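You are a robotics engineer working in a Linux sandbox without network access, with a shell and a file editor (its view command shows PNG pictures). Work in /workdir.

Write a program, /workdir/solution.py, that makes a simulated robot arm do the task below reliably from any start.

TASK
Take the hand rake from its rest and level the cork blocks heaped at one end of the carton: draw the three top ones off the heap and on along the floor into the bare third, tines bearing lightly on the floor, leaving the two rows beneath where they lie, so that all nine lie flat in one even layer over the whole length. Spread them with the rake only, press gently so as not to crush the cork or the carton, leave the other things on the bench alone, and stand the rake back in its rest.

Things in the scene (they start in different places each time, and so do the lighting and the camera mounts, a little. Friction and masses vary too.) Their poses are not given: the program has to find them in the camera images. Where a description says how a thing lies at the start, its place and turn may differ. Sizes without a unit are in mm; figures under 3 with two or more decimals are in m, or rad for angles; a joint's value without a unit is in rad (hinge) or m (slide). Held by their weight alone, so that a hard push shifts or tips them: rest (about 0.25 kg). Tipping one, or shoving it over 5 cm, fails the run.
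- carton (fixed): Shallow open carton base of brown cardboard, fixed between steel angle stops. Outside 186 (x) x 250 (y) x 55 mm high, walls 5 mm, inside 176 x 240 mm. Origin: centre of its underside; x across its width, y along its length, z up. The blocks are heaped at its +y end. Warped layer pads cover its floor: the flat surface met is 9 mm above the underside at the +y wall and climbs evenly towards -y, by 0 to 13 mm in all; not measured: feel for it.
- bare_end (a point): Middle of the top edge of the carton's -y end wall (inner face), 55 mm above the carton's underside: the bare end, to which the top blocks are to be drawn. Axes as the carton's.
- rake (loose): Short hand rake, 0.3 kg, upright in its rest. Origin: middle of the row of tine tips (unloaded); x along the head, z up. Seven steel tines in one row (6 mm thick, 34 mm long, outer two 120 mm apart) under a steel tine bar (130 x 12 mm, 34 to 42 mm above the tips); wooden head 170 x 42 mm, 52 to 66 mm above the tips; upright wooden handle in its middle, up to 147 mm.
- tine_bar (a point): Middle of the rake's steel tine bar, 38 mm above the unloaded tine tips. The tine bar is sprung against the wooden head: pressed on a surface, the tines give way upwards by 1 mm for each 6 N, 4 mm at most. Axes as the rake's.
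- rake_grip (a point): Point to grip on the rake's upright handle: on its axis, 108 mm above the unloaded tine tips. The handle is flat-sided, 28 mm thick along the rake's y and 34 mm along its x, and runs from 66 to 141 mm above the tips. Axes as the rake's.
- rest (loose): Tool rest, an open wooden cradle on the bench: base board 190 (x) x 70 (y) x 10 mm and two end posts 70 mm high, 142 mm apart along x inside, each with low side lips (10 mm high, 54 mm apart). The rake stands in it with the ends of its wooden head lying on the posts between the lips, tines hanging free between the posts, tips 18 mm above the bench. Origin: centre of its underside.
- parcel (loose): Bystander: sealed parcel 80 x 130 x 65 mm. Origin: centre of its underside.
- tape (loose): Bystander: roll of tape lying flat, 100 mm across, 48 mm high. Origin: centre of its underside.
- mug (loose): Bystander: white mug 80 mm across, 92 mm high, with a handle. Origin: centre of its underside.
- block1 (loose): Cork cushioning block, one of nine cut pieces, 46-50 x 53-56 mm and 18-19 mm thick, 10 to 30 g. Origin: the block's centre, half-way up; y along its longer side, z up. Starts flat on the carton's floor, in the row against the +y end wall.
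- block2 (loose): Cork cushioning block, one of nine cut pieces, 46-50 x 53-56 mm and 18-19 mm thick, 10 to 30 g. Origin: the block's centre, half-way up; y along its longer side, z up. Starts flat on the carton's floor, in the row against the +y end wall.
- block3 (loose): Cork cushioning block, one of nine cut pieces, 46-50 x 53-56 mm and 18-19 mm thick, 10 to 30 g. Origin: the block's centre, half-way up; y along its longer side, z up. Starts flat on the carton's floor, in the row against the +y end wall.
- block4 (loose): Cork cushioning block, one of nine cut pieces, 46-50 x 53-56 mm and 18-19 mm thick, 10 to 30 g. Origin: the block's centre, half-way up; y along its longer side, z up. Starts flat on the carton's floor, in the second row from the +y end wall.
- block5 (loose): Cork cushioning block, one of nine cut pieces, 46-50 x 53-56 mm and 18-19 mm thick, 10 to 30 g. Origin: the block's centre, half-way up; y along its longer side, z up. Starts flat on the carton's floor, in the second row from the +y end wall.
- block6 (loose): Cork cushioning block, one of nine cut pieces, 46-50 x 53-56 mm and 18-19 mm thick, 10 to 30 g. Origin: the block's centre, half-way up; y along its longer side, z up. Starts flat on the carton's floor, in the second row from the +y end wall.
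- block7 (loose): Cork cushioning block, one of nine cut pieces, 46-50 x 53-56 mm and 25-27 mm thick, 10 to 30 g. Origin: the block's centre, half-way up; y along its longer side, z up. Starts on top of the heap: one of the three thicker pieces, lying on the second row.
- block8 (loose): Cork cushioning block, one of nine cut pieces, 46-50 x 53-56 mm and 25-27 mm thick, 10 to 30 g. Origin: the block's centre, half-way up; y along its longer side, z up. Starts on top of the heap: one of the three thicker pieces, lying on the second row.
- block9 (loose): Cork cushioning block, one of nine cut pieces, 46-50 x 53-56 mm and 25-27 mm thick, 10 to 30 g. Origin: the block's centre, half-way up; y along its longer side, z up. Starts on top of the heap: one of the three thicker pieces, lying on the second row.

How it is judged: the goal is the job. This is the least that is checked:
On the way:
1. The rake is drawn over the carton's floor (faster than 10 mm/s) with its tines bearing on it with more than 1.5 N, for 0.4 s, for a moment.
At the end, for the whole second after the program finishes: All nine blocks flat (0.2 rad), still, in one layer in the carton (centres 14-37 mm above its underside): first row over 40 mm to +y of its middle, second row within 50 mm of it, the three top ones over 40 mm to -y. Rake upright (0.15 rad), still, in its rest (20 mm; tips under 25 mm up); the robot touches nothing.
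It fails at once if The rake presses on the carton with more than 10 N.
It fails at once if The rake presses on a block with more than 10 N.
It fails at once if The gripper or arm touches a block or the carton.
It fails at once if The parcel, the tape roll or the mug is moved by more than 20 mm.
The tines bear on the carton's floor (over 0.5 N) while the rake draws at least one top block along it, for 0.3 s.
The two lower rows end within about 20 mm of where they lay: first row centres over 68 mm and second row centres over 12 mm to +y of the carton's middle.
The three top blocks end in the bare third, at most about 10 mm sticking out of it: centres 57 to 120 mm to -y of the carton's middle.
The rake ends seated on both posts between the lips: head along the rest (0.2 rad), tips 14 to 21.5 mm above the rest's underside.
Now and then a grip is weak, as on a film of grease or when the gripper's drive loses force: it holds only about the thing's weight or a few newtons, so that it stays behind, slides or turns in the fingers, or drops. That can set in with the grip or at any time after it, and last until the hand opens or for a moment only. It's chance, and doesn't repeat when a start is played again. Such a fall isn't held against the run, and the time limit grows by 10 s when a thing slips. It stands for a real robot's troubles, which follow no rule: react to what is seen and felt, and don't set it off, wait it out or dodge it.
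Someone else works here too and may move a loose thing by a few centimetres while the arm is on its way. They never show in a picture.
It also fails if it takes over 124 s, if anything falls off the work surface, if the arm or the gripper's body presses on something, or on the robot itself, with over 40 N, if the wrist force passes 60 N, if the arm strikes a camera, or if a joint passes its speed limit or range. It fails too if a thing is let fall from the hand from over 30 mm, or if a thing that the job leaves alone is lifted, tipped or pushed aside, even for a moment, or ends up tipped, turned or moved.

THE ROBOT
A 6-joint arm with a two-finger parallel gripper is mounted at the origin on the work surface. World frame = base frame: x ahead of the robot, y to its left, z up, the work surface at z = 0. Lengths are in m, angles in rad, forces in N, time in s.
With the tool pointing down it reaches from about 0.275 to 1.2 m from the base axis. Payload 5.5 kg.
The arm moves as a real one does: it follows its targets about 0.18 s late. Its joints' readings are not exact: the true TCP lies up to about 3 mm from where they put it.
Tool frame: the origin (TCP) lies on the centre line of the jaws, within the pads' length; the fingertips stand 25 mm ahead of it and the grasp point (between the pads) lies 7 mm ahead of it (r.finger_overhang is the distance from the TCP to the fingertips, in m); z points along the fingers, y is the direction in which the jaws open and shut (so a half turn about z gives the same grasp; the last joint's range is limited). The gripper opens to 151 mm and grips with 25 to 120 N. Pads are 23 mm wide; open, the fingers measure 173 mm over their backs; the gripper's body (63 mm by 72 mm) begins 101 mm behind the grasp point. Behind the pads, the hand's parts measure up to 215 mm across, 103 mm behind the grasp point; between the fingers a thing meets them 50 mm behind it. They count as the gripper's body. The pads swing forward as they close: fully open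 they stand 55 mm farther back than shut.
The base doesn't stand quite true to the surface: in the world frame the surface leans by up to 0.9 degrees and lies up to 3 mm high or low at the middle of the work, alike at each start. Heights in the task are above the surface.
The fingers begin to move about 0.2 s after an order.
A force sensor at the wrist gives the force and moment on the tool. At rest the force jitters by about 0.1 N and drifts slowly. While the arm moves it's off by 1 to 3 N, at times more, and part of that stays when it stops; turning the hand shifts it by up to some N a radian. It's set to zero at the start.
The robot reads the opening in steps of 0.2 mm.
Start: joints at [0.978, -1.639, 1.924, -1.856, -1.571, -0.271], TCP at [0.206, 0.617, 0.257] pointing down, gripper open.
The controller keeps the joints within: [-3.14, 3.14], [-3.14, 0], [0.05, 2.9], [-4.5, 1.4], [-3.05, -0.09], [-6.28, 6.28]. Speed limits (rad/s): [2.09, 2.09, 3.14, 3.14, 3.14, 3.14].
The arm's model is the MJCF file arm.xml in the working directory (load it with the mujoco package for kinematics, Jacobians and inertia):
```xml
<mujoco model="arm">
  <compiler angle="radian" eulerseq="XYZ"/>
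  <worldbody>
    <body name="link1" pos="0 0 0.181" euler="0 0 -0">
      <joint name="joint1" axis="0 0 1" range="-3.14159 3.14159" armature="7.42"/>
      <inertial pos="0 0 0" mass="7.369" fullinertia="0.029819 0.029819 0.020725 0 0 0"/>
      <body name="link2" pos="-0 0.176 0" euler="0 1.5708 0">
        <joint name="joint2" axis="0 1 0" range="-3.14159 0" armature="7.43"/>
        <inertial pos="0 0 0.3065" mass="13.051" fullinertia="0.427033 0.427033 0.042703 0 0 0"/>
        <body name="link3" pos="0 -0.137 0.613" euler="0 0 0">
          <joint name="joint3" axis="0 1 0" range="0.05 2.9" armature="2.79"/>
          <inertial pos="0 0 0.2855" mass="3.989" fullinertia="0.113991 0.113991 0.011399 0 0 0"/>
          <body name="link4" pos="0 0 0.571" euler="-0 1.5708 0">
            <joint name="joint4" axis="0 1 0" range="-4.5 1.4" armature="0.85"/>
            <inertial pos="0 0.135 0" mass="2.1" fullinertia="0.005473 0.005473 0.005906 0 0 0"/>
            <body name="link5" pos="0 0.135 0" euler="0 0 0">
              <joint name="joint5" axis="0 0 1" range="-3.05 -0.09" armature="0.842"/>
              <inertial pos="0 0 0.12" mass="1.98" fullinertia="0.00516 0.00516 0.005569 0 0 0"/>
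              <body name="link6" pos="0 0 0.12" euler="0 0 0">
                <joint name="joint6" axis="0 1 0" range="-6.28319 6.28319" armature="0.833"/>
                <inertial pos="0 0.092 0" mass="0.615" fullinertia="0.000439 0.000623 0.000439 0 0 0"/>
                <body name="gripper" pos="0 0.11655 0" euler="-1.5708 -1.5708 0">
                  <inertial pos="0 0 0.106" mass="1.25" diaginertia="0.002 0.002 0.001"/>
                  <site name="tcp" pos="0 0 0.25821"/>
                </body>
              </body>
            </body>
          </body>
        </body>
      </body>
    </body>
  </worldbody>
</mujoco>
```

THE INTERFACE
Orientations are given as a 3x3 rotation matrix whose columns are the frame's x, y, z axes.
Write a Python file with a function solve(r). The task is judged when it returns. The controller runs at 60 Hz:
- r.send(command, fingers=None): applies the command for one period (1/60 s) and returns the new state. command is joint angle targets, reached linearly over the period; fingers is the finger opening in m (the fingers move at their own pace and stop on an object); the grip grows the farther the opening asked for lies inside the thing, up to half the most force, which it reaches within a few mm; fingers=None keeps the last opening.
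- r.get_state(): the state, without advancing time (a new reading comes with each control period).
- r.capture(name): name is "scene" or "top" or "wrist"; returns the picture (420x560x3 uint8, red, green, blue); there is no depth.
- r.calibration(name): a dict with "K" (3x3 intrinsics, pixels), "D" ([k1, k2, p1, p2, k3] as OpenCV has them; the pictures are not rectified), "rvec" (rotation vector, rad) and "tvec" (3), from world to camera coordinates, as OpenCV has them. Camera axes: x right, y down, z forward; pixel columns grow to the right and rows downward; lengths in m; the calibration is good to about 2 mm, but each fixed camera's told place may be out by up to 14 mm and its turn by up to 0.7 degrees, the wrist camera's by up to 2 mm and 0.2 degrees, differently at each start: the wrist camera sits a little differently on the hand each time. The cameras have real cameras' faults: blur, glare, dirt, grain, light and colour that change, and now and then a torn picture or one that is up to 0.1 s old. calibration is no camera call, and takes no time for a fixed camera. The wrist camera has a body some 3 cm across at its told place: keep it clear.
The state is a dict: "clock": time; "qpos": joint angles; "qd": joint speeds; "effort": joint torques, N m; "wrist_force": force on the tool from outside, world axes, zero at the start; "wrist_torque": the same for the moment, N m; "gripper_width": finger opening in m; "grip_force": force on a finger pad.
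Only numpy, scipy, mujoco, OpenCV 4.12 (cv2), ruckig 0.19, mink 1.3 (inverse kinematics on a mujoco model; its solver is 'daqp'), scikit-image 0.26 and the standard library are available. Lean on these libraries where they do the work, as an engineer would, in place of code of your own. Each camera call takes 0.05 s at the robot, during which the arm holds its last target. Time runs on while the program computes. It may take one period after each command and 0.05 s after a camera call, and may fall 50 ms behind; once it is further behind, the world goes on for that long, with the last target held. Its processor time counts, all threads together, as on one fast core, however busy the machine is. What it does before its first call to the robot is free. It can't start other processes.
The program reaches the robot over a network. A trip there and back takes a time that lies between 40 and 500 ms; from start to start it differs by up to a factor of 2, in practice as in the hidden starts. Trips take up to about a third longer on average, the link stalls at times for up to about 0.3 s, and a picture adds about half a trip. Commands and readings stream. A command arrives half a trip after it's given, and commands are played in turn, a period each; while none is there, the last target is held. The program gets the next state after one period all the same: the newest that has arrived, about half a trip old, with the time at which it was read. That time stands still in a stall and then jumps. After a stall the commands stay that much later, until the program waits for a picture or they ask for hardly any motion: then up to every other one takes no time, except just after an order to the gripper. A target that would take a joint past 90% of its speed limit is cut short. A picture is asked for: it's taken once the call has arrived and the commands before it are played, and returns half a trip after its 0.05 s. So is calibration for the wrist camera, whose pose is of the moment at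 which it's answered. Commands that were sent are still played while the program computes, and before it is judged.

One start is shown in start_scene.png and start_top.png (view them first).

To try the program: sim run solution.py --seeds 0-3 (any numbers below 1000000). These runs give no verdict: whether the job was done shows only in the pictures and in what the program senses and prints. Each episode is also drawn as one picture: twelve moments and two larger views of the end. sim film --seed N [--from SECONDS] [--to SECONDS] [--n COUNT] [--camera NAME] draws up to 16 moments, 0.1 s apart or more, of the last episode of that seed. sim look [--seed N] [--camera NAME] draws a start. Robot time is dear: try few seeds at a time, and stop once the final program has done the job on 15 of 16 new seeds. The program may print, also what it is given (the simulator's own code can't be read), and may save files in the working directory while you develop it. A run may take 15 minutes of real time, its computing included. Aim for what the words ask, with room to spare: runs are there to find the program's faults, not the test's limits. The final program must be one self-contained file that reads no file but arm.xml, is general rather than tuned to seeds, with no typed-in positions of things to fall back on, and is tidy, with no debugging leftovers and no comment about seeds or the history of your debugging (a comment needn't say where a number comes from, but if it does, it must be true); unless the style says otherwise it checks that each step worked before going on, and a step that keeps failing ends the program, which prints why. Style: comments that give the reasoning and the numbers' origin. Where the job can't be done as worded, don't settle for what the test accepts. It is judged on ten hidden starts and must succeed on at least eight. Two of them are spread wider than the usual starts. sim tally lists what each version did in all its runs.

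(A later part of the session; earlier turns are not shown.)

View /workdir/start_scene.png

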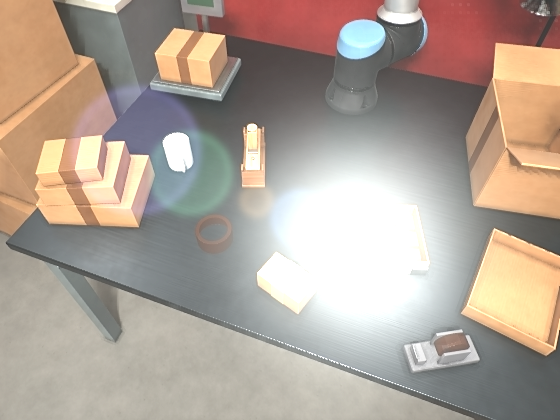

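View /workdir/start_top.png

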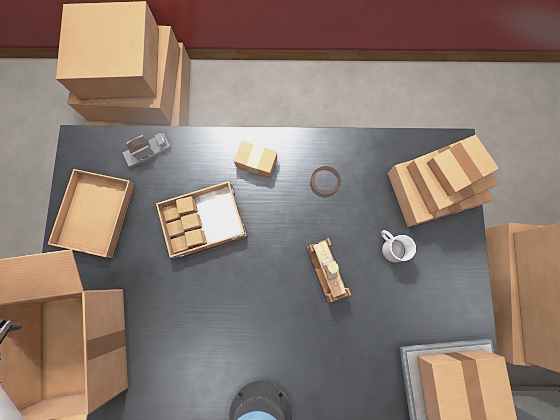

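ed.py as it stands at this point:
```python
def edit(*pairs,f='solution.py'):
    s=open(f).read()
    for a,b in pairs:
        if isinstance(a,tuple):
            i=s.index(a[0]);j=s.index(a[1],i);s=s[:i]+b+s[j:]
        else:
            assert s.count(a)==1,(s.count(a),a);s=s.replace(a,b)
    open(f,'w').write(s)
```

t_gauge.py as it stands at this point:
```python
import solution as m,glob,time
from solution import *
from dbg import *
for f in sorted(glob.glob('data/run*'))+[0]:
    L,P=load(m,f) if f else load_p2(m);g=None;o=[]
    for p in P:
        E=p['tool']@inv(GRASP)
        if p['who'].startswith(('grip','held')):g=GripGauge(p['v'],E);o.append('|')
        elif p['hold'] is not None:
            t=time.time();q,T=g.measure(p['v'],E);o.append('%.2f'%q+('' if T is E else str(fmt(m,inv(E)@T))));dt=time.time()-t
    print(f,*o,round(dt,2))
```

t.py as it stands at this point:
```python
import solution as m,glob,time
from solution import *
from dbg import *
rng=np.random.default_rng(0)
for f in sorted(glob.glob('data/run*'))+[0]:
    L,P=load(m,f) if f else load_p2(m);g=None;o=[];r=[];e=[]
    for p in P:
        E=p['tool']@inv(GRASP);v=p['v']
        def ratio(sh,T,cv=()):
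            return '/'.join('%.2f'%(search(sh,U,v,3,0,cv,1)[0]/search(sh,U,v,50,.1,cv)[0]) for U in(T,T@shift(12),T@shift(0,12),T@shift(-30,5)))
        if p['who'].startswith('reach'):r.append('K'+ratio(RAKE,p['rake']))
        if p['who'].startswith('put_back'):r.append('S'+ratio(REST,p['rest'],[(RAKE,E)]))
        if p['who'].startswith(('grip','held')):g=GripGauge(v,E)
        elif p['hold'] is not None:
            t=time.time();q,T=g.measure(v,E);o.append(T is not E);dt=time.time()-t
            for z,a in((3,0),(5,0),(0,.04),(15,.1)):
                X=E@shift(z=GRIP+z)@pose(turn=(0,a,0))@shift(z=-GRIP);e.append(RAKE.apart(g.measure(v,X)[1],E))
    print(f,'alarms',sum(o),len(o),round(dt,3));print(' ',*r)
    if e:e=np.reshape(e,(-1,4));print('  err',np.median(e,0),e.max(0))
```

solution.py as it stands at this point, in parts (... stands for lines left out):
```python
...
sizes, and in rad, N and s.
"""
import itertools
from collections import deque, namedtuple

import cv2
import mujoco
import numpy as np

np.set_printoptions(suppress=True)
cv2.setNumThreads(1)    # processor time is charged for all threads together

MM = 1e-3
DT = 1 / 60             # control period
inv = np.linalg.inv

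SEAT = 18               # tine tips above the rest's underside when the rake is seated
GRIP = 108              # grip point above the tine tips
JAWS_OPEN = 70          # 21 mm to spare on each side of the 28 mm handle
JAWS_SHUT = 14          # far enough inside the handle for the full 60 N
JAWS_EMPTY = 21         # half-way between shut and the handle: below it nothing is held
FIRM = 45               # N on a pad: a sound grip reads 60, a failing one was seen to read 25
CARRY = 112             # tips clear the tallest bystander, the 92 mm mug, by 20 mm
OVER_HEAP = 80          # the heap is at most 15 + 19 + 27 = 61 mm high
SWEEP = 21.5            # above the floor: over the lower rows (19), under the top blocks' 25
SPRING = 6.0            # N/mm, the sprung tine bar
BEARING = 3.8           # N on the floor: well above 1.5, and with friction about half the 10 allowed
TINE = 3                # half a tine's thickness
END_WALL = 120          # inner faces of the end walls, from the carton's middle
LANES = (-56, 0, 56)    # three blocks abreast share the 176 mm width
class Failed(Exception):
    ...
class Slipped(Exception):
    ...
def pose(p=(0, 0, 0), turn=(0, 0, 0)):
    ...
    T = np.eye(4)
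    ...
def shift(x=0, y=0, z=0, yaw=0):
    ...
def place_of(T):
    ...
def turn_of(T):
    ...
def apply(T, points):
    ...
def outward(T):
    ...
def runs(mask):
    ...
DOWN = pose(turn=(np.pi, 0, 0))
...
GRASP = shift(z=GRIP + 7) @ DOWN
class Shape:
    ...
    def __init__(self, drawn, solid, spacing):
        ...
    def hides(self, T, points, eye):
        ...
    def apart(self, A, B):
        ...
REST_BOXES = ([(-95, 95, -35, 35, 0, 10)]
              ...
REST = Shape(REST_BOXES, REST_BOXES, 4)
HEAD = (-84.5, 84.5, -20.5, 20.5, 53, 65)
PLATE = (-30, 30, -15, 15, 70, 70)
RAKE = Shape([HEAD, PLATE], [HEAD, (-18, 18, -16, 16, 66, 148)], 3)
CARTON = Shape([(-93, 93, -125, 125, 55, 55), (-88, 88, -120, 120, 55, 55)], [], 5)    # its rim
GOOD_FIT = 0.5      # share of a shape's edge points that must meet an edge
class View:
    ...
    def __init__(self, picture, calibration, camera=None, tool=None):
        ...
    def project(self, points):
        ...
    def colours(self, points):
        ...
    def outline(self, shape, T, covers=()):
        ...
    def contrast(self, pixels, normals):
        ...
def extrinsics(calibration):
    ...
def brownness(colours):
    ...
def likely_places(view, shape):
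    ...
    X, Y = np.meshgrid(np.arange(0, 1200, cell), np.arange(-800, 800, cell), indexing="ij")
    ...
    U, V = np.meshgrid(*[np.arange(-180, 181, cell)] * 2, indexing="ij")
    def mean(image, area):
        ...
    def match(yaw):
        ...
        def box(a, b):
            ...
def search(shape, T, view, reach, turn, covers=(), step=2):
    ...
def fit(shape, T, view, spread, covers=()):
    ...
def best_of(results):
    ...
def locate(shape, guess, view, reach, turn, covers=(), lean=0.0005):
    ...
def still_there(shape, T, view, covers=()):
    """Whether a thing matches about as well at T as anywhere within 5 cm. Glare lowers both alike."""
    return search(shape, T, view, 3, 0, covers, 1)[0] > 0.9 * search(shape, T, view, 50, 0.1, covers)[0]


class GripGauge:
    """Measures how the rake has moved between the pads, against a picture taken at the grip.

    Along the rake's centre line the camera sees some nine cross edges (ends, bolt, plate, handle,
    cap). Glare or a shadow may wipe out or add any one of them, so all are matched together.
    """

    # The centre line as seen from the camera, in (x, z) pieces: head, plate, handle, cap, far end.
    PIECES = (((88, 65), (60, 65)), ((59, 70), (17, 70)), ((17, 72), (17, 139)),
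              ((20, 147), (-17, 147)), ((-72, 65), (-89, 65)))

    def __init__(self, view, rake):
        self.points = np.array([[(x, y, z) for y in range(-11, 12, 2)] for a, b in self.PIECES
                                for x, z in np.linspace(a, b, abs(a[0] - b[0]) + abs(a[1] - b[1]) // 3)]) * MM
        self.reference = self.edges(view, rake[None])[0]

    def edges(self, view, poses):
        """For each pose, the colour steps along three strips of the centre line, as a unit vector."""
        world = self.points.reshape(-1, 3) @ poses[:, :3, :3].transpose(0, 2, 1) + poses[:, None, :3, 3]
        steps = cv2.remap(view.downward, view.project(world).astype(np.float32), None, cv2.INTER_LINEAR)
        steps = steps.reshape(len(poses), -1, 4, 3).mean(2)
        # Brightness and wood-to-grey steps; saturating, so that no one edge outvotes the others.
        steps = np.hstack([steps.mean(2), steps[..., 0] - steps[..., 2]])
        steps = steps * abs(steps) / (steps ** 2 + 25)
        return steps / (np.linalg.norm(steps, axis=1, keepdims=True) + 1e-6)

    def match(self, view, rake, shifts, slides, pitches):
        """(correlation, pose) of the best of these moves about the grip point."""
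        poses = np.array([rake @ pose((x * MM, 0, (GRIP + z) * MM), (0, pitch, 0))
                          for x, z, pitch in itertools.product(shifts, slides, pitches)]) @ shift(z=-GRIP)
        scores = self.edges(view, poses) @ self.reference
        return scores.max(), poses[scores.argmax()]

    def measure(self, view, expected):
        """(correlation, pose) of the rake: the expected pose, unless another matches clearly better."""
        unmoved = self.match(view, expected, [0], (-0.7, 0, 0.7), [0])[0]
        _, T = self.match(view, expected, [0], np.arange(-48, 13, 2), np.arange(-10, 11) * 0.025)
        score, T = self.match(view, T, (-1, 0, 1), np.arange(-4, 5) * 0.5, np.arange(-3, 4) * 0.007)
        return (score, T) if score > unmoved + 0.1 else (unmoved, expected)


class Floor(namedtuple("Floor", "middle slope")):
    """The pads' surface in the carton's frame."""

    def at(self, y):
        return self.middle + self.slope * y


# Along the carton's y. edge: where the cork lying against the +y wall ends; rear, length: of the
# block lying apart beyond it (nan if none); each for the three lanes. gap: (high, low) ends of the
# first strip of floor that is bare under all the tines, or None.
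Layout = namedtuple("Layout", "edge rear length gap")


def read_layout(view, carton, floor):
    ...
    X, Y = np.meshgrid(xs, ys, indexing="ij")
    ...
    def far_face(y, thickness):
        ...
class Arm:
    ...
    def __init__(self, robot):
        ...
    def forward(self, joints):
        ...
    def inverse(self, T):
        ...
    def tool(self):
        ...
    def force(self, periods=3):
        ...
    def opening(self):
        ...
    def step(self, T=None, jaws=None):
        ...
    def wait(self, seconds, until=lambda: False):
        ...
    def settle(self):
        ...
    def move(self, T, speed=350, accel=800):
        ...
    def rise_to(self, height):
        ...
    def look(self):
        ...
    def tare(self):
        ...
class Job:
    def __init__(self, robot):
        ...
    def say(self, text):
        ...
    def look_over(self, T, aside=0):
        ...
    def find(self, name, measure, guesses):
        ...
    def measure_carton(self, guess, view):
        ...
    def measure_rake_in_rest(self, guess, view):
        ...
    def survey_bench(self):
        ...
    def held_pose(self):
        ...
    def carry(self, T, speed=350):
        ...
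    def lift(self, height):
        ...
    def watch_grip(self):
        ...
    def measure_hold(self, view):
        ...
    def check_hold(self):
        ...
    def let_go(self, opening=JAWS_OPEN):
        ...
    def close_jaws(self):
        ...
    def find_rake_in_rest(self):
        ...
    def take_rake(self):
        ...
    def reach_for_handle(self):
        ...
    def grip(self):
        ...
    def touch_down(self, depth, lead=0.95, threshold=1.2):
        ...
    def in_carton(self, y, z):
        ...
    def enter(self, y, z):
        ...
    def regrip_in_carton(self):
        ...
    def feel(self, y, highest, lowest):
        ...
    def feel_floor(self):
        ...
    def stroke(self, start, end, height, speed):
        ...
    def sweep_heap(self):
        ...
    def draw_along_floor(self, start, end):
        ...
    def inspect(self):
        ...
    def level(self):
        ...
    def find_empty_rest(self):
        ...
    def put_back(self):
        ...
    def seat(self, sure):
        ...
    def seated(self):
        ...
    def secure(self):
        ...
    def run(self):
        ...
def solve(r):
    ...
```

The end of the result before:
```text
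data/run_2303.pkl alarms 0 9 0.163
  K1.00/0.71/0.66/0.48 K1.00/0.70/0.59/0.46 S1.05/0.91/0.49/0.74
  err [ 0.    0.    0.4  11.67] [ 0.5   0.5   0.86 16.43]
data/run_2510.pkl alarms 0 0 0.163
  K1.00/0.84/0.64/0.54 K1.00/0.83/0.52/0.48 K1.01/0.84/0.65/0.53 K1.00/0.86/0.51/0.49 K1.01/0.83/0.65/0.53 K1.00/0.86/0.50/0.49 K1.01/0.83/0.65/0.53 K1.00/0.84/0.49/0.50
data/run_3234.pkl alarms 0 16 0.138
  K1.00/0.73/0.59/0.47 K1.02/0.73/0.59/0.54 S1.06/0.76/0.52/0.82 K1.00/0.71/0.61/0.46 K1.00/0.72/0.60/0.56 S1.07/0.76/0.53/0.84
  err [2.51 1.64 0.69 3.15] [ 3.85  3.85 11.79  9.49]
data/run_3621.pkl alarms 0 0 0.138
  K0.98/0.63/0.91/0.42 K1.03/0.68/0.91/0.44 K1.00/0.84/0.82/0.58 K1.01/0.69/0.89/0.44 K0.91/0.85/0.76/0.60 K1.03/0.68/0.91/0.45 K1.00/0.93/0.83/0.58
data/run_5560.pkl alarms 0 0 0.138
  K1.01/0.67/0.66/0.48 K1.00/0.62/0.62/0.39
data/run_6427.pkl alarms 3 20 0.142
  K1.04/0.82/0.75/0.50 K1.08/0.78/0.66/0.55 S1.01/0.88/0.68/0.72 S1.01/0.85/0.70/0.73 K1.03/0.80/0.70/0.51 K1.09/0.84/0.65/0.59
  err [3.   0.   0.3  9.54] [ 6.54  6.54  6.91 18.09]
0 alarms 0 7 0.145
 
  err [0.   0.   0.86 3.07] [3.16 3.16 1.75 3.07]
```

```bash
cd /workdir; python - <<'E'
from ed import edit
edit((('    # The centre line as seen','class Floor'),'''    # The centre line as seen from the camera, in (x, z) pieces: head, plate, handle, cap, far end.
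    PIECES = (((88, 65), (78, 65)), ((58, 70), (42, 70)), ((35, 70), (17, 70)), ((17, 130), (17, 141)),
              ((19, 147), (-18, 147)), ((-77, 65), (-89, 65)))

    def __init__(self, view, rake):
        self.points = np.array([(x, y, z) for a, b in self.PIECES for y in (-7, 0, 7)
                                for x, z in np.linspace(a, b, abs(a[0] - b[0]) + abs(a[1] - b[1]))]) * MM
        # Edges far from under the camera shift most when the rake slides, so they count most.
        self.weights = np.tile(np.interp(self.points[:, 0] / MM, (-85, -15, 85), (2.5, 1.5, 0.8)), 2)
        self.reference = self.edges(view, rake[None])[0]

    def edges(self, view, poses):
        """For each pose, the colour steps along the centre line, as a unit vector."""
        world = self.points @ poses[:, :3, :3].transpose(0, 2, 1) + poses[:, None, :3, 3]
        steps = cv2.blur(view.downward, (7, 1))
        # Brightness and wood-to-grey steps; saturating, so that no one edge outvotes the others.
        steps = np.dstack([steps.mean(2), steps[..., 0] - steps[..., 2]])
        steps = cv2.remap(steps, view.project(world).astype(np.float32), None, cv2.INTER_LINEAR)
        steps = np.hstack([steps[..., 0], steps[..., 1]])
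        steps = self.weights * steps * abs(steps) / (steps ** 2 + 64)
        return steps / (np.linalg.norm(steps, axis=1, keepdims=True) + 1e-6)

    def match(self, view, rake, shifts, slides, pitches):
        """(correlation, pose) of the best of these moves about the grip point."""
        x, z, pitch = np.array(list(itertools.product(shifts, slides, pitches)), float).T
        moves = np.tile(np.eye(4), (len(x), 1, 1))
        moves[:, :3, :3] = Rotation.from_rotvec(np.outer(pitch, (0, 1, 0))).as_matrix()
        moves[:, 0, 3], moves[:, 2, 3] = x * MM, (GRIP + z) * MM
        poses = rake @ moves @ shift(z=-GRIP)
        scores = self.edges(view, poses) @ self.reference
        return scores.max(), poses[scores.argmax()]

    def measure(self, view, expected):
        """(correlation, pose) of the rake: unmoved, slid, or also turned, each only if clearly the better match."""
        unmoved = self.match(view, expected, [0], (-0.7, 0, 0.7), [0])[0], expected
        slid = self.match(view, expected, [0], np.arange(-50, 25, 0.5), [0])
        _, T = self.match(view, expected, [0], np.arange(-48, 13, 1.5), np.arange(-16, 17) * 0.014)
        turned = self.match(view, T, np.arange(-3, 4) * 0.5, np.arange(-3, 4) * 0.6, np.arange(-3, 4) * 0.006)
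        return (unmoved, slid, turned)[np.argmax((unmoved[0], slid[0] - 0.06, turned[0] - 0.13))]


'''),("import numpy as np\n","import numpy as np\nfrom scipy.spatial.transform import Rotation\n"))
E
sed -i "s/^        if p\['who'\].startswith('reach').*//; s/^        if p\['who'\].startswith('put_back').*//; s/((3,0),(5,0),(0,.04),(15,.1))/((3,0),(20,0),(0,.04),(8,.1))/" t.py; python t.py; python t_gauge.py
```

```text
data/run_2303.pkl alarms 0 9 0.069
 
  err [ 0.5   0.5   0.98 16.52] [ 0.5   0.5  10.64 17.82]
data/run_2510.pkl alarms 0 0 0.069
 
data/run_3234.pkl alarms 0 16 0.053
 
  err [0.25 0.25 9.66 1.34] [ 0.5   0.5  10.64  2.86]
data/run_3621.pkl alarms 0 0 0.053
 
data/run_5560.pkl alarms 0 0 0.053
 
data/run_6427.pkl alarms 3 20 0.055
 
  err [0.   0.   0.95 0.83] [6.06 6.16 6.2  7.74]
0 alarms 0 7 0.051
 
  err [0.   0.   0.96 1.56] [0.5  0.5  2.26 1.56]
data/run_2303.pkl | 0.82 0.80 0.83 0.79 0.81 0.82 0.81 0.95 0.99 0.06
data/run_2510.pkl | | | | 0.06
data/run_3234.pkl | 0.80 0.80 0.79 0.79 0.91 0.91 0.92 | 0.84 0.84 0.82 0.87 0.86 0.84 0.86 0.91 0.94 0.05
data/run_3621.pkl 0.05
data/run_5560.pkl | 0.05
data/run_6427.pkl | 0.65 0.63 0.92 0.92 0.91 0.88[ 5.61  0.   -1.06  2.75 -0.   -0.  ] 0.89[ 6.13 -0.   -0.13  2.75 -0.   -0.  ] 0.88[ 5.61  0.   -1.06  2.75 -0.    0.  ] | 0.62 0.60 0.81 0.76 0.62 0.77 0.85 0.83 0.87 0.86 0.85 0.88 0.05
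0 | 0.88 0.89 0.87 0.91 0.92 0.96 1.00 0.05
```

```bash
cd /workdir; sed -i 's/(2.5, 1.5, 0.8)/(1.8, 1.4, 1)/; s/slid\[0\] - 0.06, turned\[0\] - 0.13/slid[0] - 0.06, turned[0] - 0.1/; s/np.arange(-48, 13, 1.5), np.arange(-16, 17) \* 0.014/np.arange(-48, 13, 1.2), np.arange(-20, 21) * 0.012/' solution.py; python t.py | grep -v '^ $'; sed -i "s/who'\].startswith(('grip','held'))/who'].startswith(('grip','held'))/" t.py; cat solution.py harness.txt > dev.py && sim run dev.py --seeds 0,4,5,6
```

```text
data/run_2303.pkl alarms 0 9 0.083
  err [ 0.5   0.5   0.96 16.07] [ 1.    1.    0.96 17.52]
data/run_2510.pkl alarms 0 0 0.083
data/run_3234.pkl alarms 0 16 0.063
  err [0.   0.   2.22 1.34] [ 0.5   0.5  10.64  3.35]
data/run_3621.pkl alarms 0 0 0.063
data/run_5560.pkl alarms 0 0 0.063
data/run_6427.pkl alarms 3 20 0.064
  err [0.   0.   1.5  1.78] [6.59 5.88 6.15 7.84]
0 alarms 0 7 0.061
  err [0.   0.   0.2  2.05] [0.   0.   2.27 2.05]
seed 0: ran (59.73 s, 2.66 s of it while the program computed)
  peaks (forces smoothed over 0.04 s; joint_speed as a share of its limit): {'wrist_N': 6.8, 'joint_speed': 0.4}
  printed:
      7.2 s  carton at [550.1 171.5   4.5] mm (fit 0.67)
     12.1 s  rest with the rake at [ 662.7 -234.     6.4] mm (fit 0.65)
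     19.3 s  rake taken
     33.1 s  floor 12.8 mm high at the heap's wall, climbing 11.3 mm
     41.6 s  second row ends at y = [8. 8. 7.], top blocks begin at [ nan  nan -17.] and are [nan nan 47.] mm long
     49.4 s  second row ends at y = [8. 8. 7.], top blocks begin at [ nan  nan -28.] and are [nan nan 36.] mm long
     57.6 s  second row ends at y = [8. 8. 7.], top blocks begin at [ nan  nan -37.] and are [nan nan 49.] mm long
     57.6 s  stopped: the top blocks do not come clear of the second row
    log 5560
seed 4: ran (67.83 s, 2.52 s of it while the program computed)
  peaks (forces smoothed over 0.04 s; joint_speed as a share of its limit): {'wrist_N': 5.76, 'joint_speed': 0.48}
  printed:
      7.3 s  carton at [472.6 171.9   3. ] mm (fit 0.98)
     10.3 s  rest with the rake at [ 552.2 -284.4    1. ] mm (fit 0.86)
     17.2 s  rake taken
     32.7 s  floor 10.4 mm high at the heap's wall, climbing 8.5 mm
     41.2 s  second row ends at y = [7. 7. 7.], top blocks begin at [-17. -17. -17.] and are [49. 50. 50.] mm long
     50.2 s  drawn to y = -50 mm, bearing for 1.7 s with up to 3.8 N
     52.6 s  second row ends at y = [7. 7. 7.], top blocks begin at [-53. -53. -52.] and are [53. 53. 54.] mm long
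     65.6 s  rest with the rake at [ 552.5 -284.4    1.1] mm (fit 0.82)
     65.6 s  rake lies [-0.8 -0.   0.4] mm from the middle of its seat
     65.6 s  done: the blocks lie in one layer and the rake is in its rest
    log 2510
seed 5: ran (92.96 s, 2.88 s of it while the program computed)
  peaks (forces smoothed over 0.04 s; joint_speed as a share of its limit): {'wrist_N': 9.34, 'joint_speed': 0.52}
  printed:
      7.0 s  carton at [564.7 250.4   3.5] mm (fit 0.99)
     10.0 s  rest with the rake at [ 495.9 -198.5    1.1] mm (fit 0.88)
     17.2 s  rake taken
     21.6 s  the rake has slid -5.5 mm and turned 0.000 rad
     21.6 s  the grip is not to be trusted
     37.2 s  rake gripped anew
     55.4 s  floor 6.8 mm high at the heap's wall, climbing 1.1 mm
     64.2 s  second row ends at y = [5. 6. 5.], top blocks begin at [-18. -18. -18.] and are [51. 52. 53.] mm long
     73.6 s  drawn to y = -50 mm, bearing for 1.6 s with up to 3.9 N
     76.1 s  second row ends at y = [5. 6. 5.], top blocks begin at [-56. -55. -55.] and are [50. 51. 51.] mm long
     90.6 s  rest with the rake at [ 496.7 -198.6    1.4] mm (fit 0.88)
     90.6 s  rake lies [-0.9 -0.1 -0.1] mm from the middle of its seat
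     90.6 s  done: the blocks lie in one layer and the rake is in its rest
    log 3621
seed 6: ran (58.51 s, 2.56 s of it while the program computed)
  peaks (forces smoothed over 0.04 s; joint_speed as a share of its limit): {'wrist_N': 9.0, 'joint_speed': 0.54}
  printed:
      6.3 s  carton at [482.9 130.6   5.4] mm (fit 0.98)
      8.8 s  rest with the rake at [ 569.9 -255.4    3.8] mm (fit 0.89)
     14.9 s  rake taken
     26.6 s  floor 12.7 mm high at the heap's wall, climbing 13.2 mm
     34.7 s  second row ends at y = [7. 7. 8.], top blocks begin at [-18. -17. -17.] and are [47. 50. 49.] mm long
     43.2 s  drawn to y = -50 mm, bearing for 1.7 s with up to 4.1 N
     45.5 s  second row ends at y = [6. 8. 8.], top blocks begin at [-53. -53. -53.] and are [49. 52. 52.] mm long
     56.5 s  rest with the rake at [ 569.8 -255.4    4.3] mm (fit 0.91)
     56.5 s  rake lies [ 0.3 -0.3  1.1] mm from the middle of its seat
     56.5 s  done: the blocks lie in one layer and the rake is in its rest
    log 6427
seed 0 drawn, picture: /workdir/pics/film_42_0.png
seed 4 drawn, picture: /workdir/pics/film_42_4.png
seed 5 drawn, picture: /workdir/pics/film_42_5.png
seed 6 drawn, picture: /workdir/pics/film_42_6.png
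4 run
```

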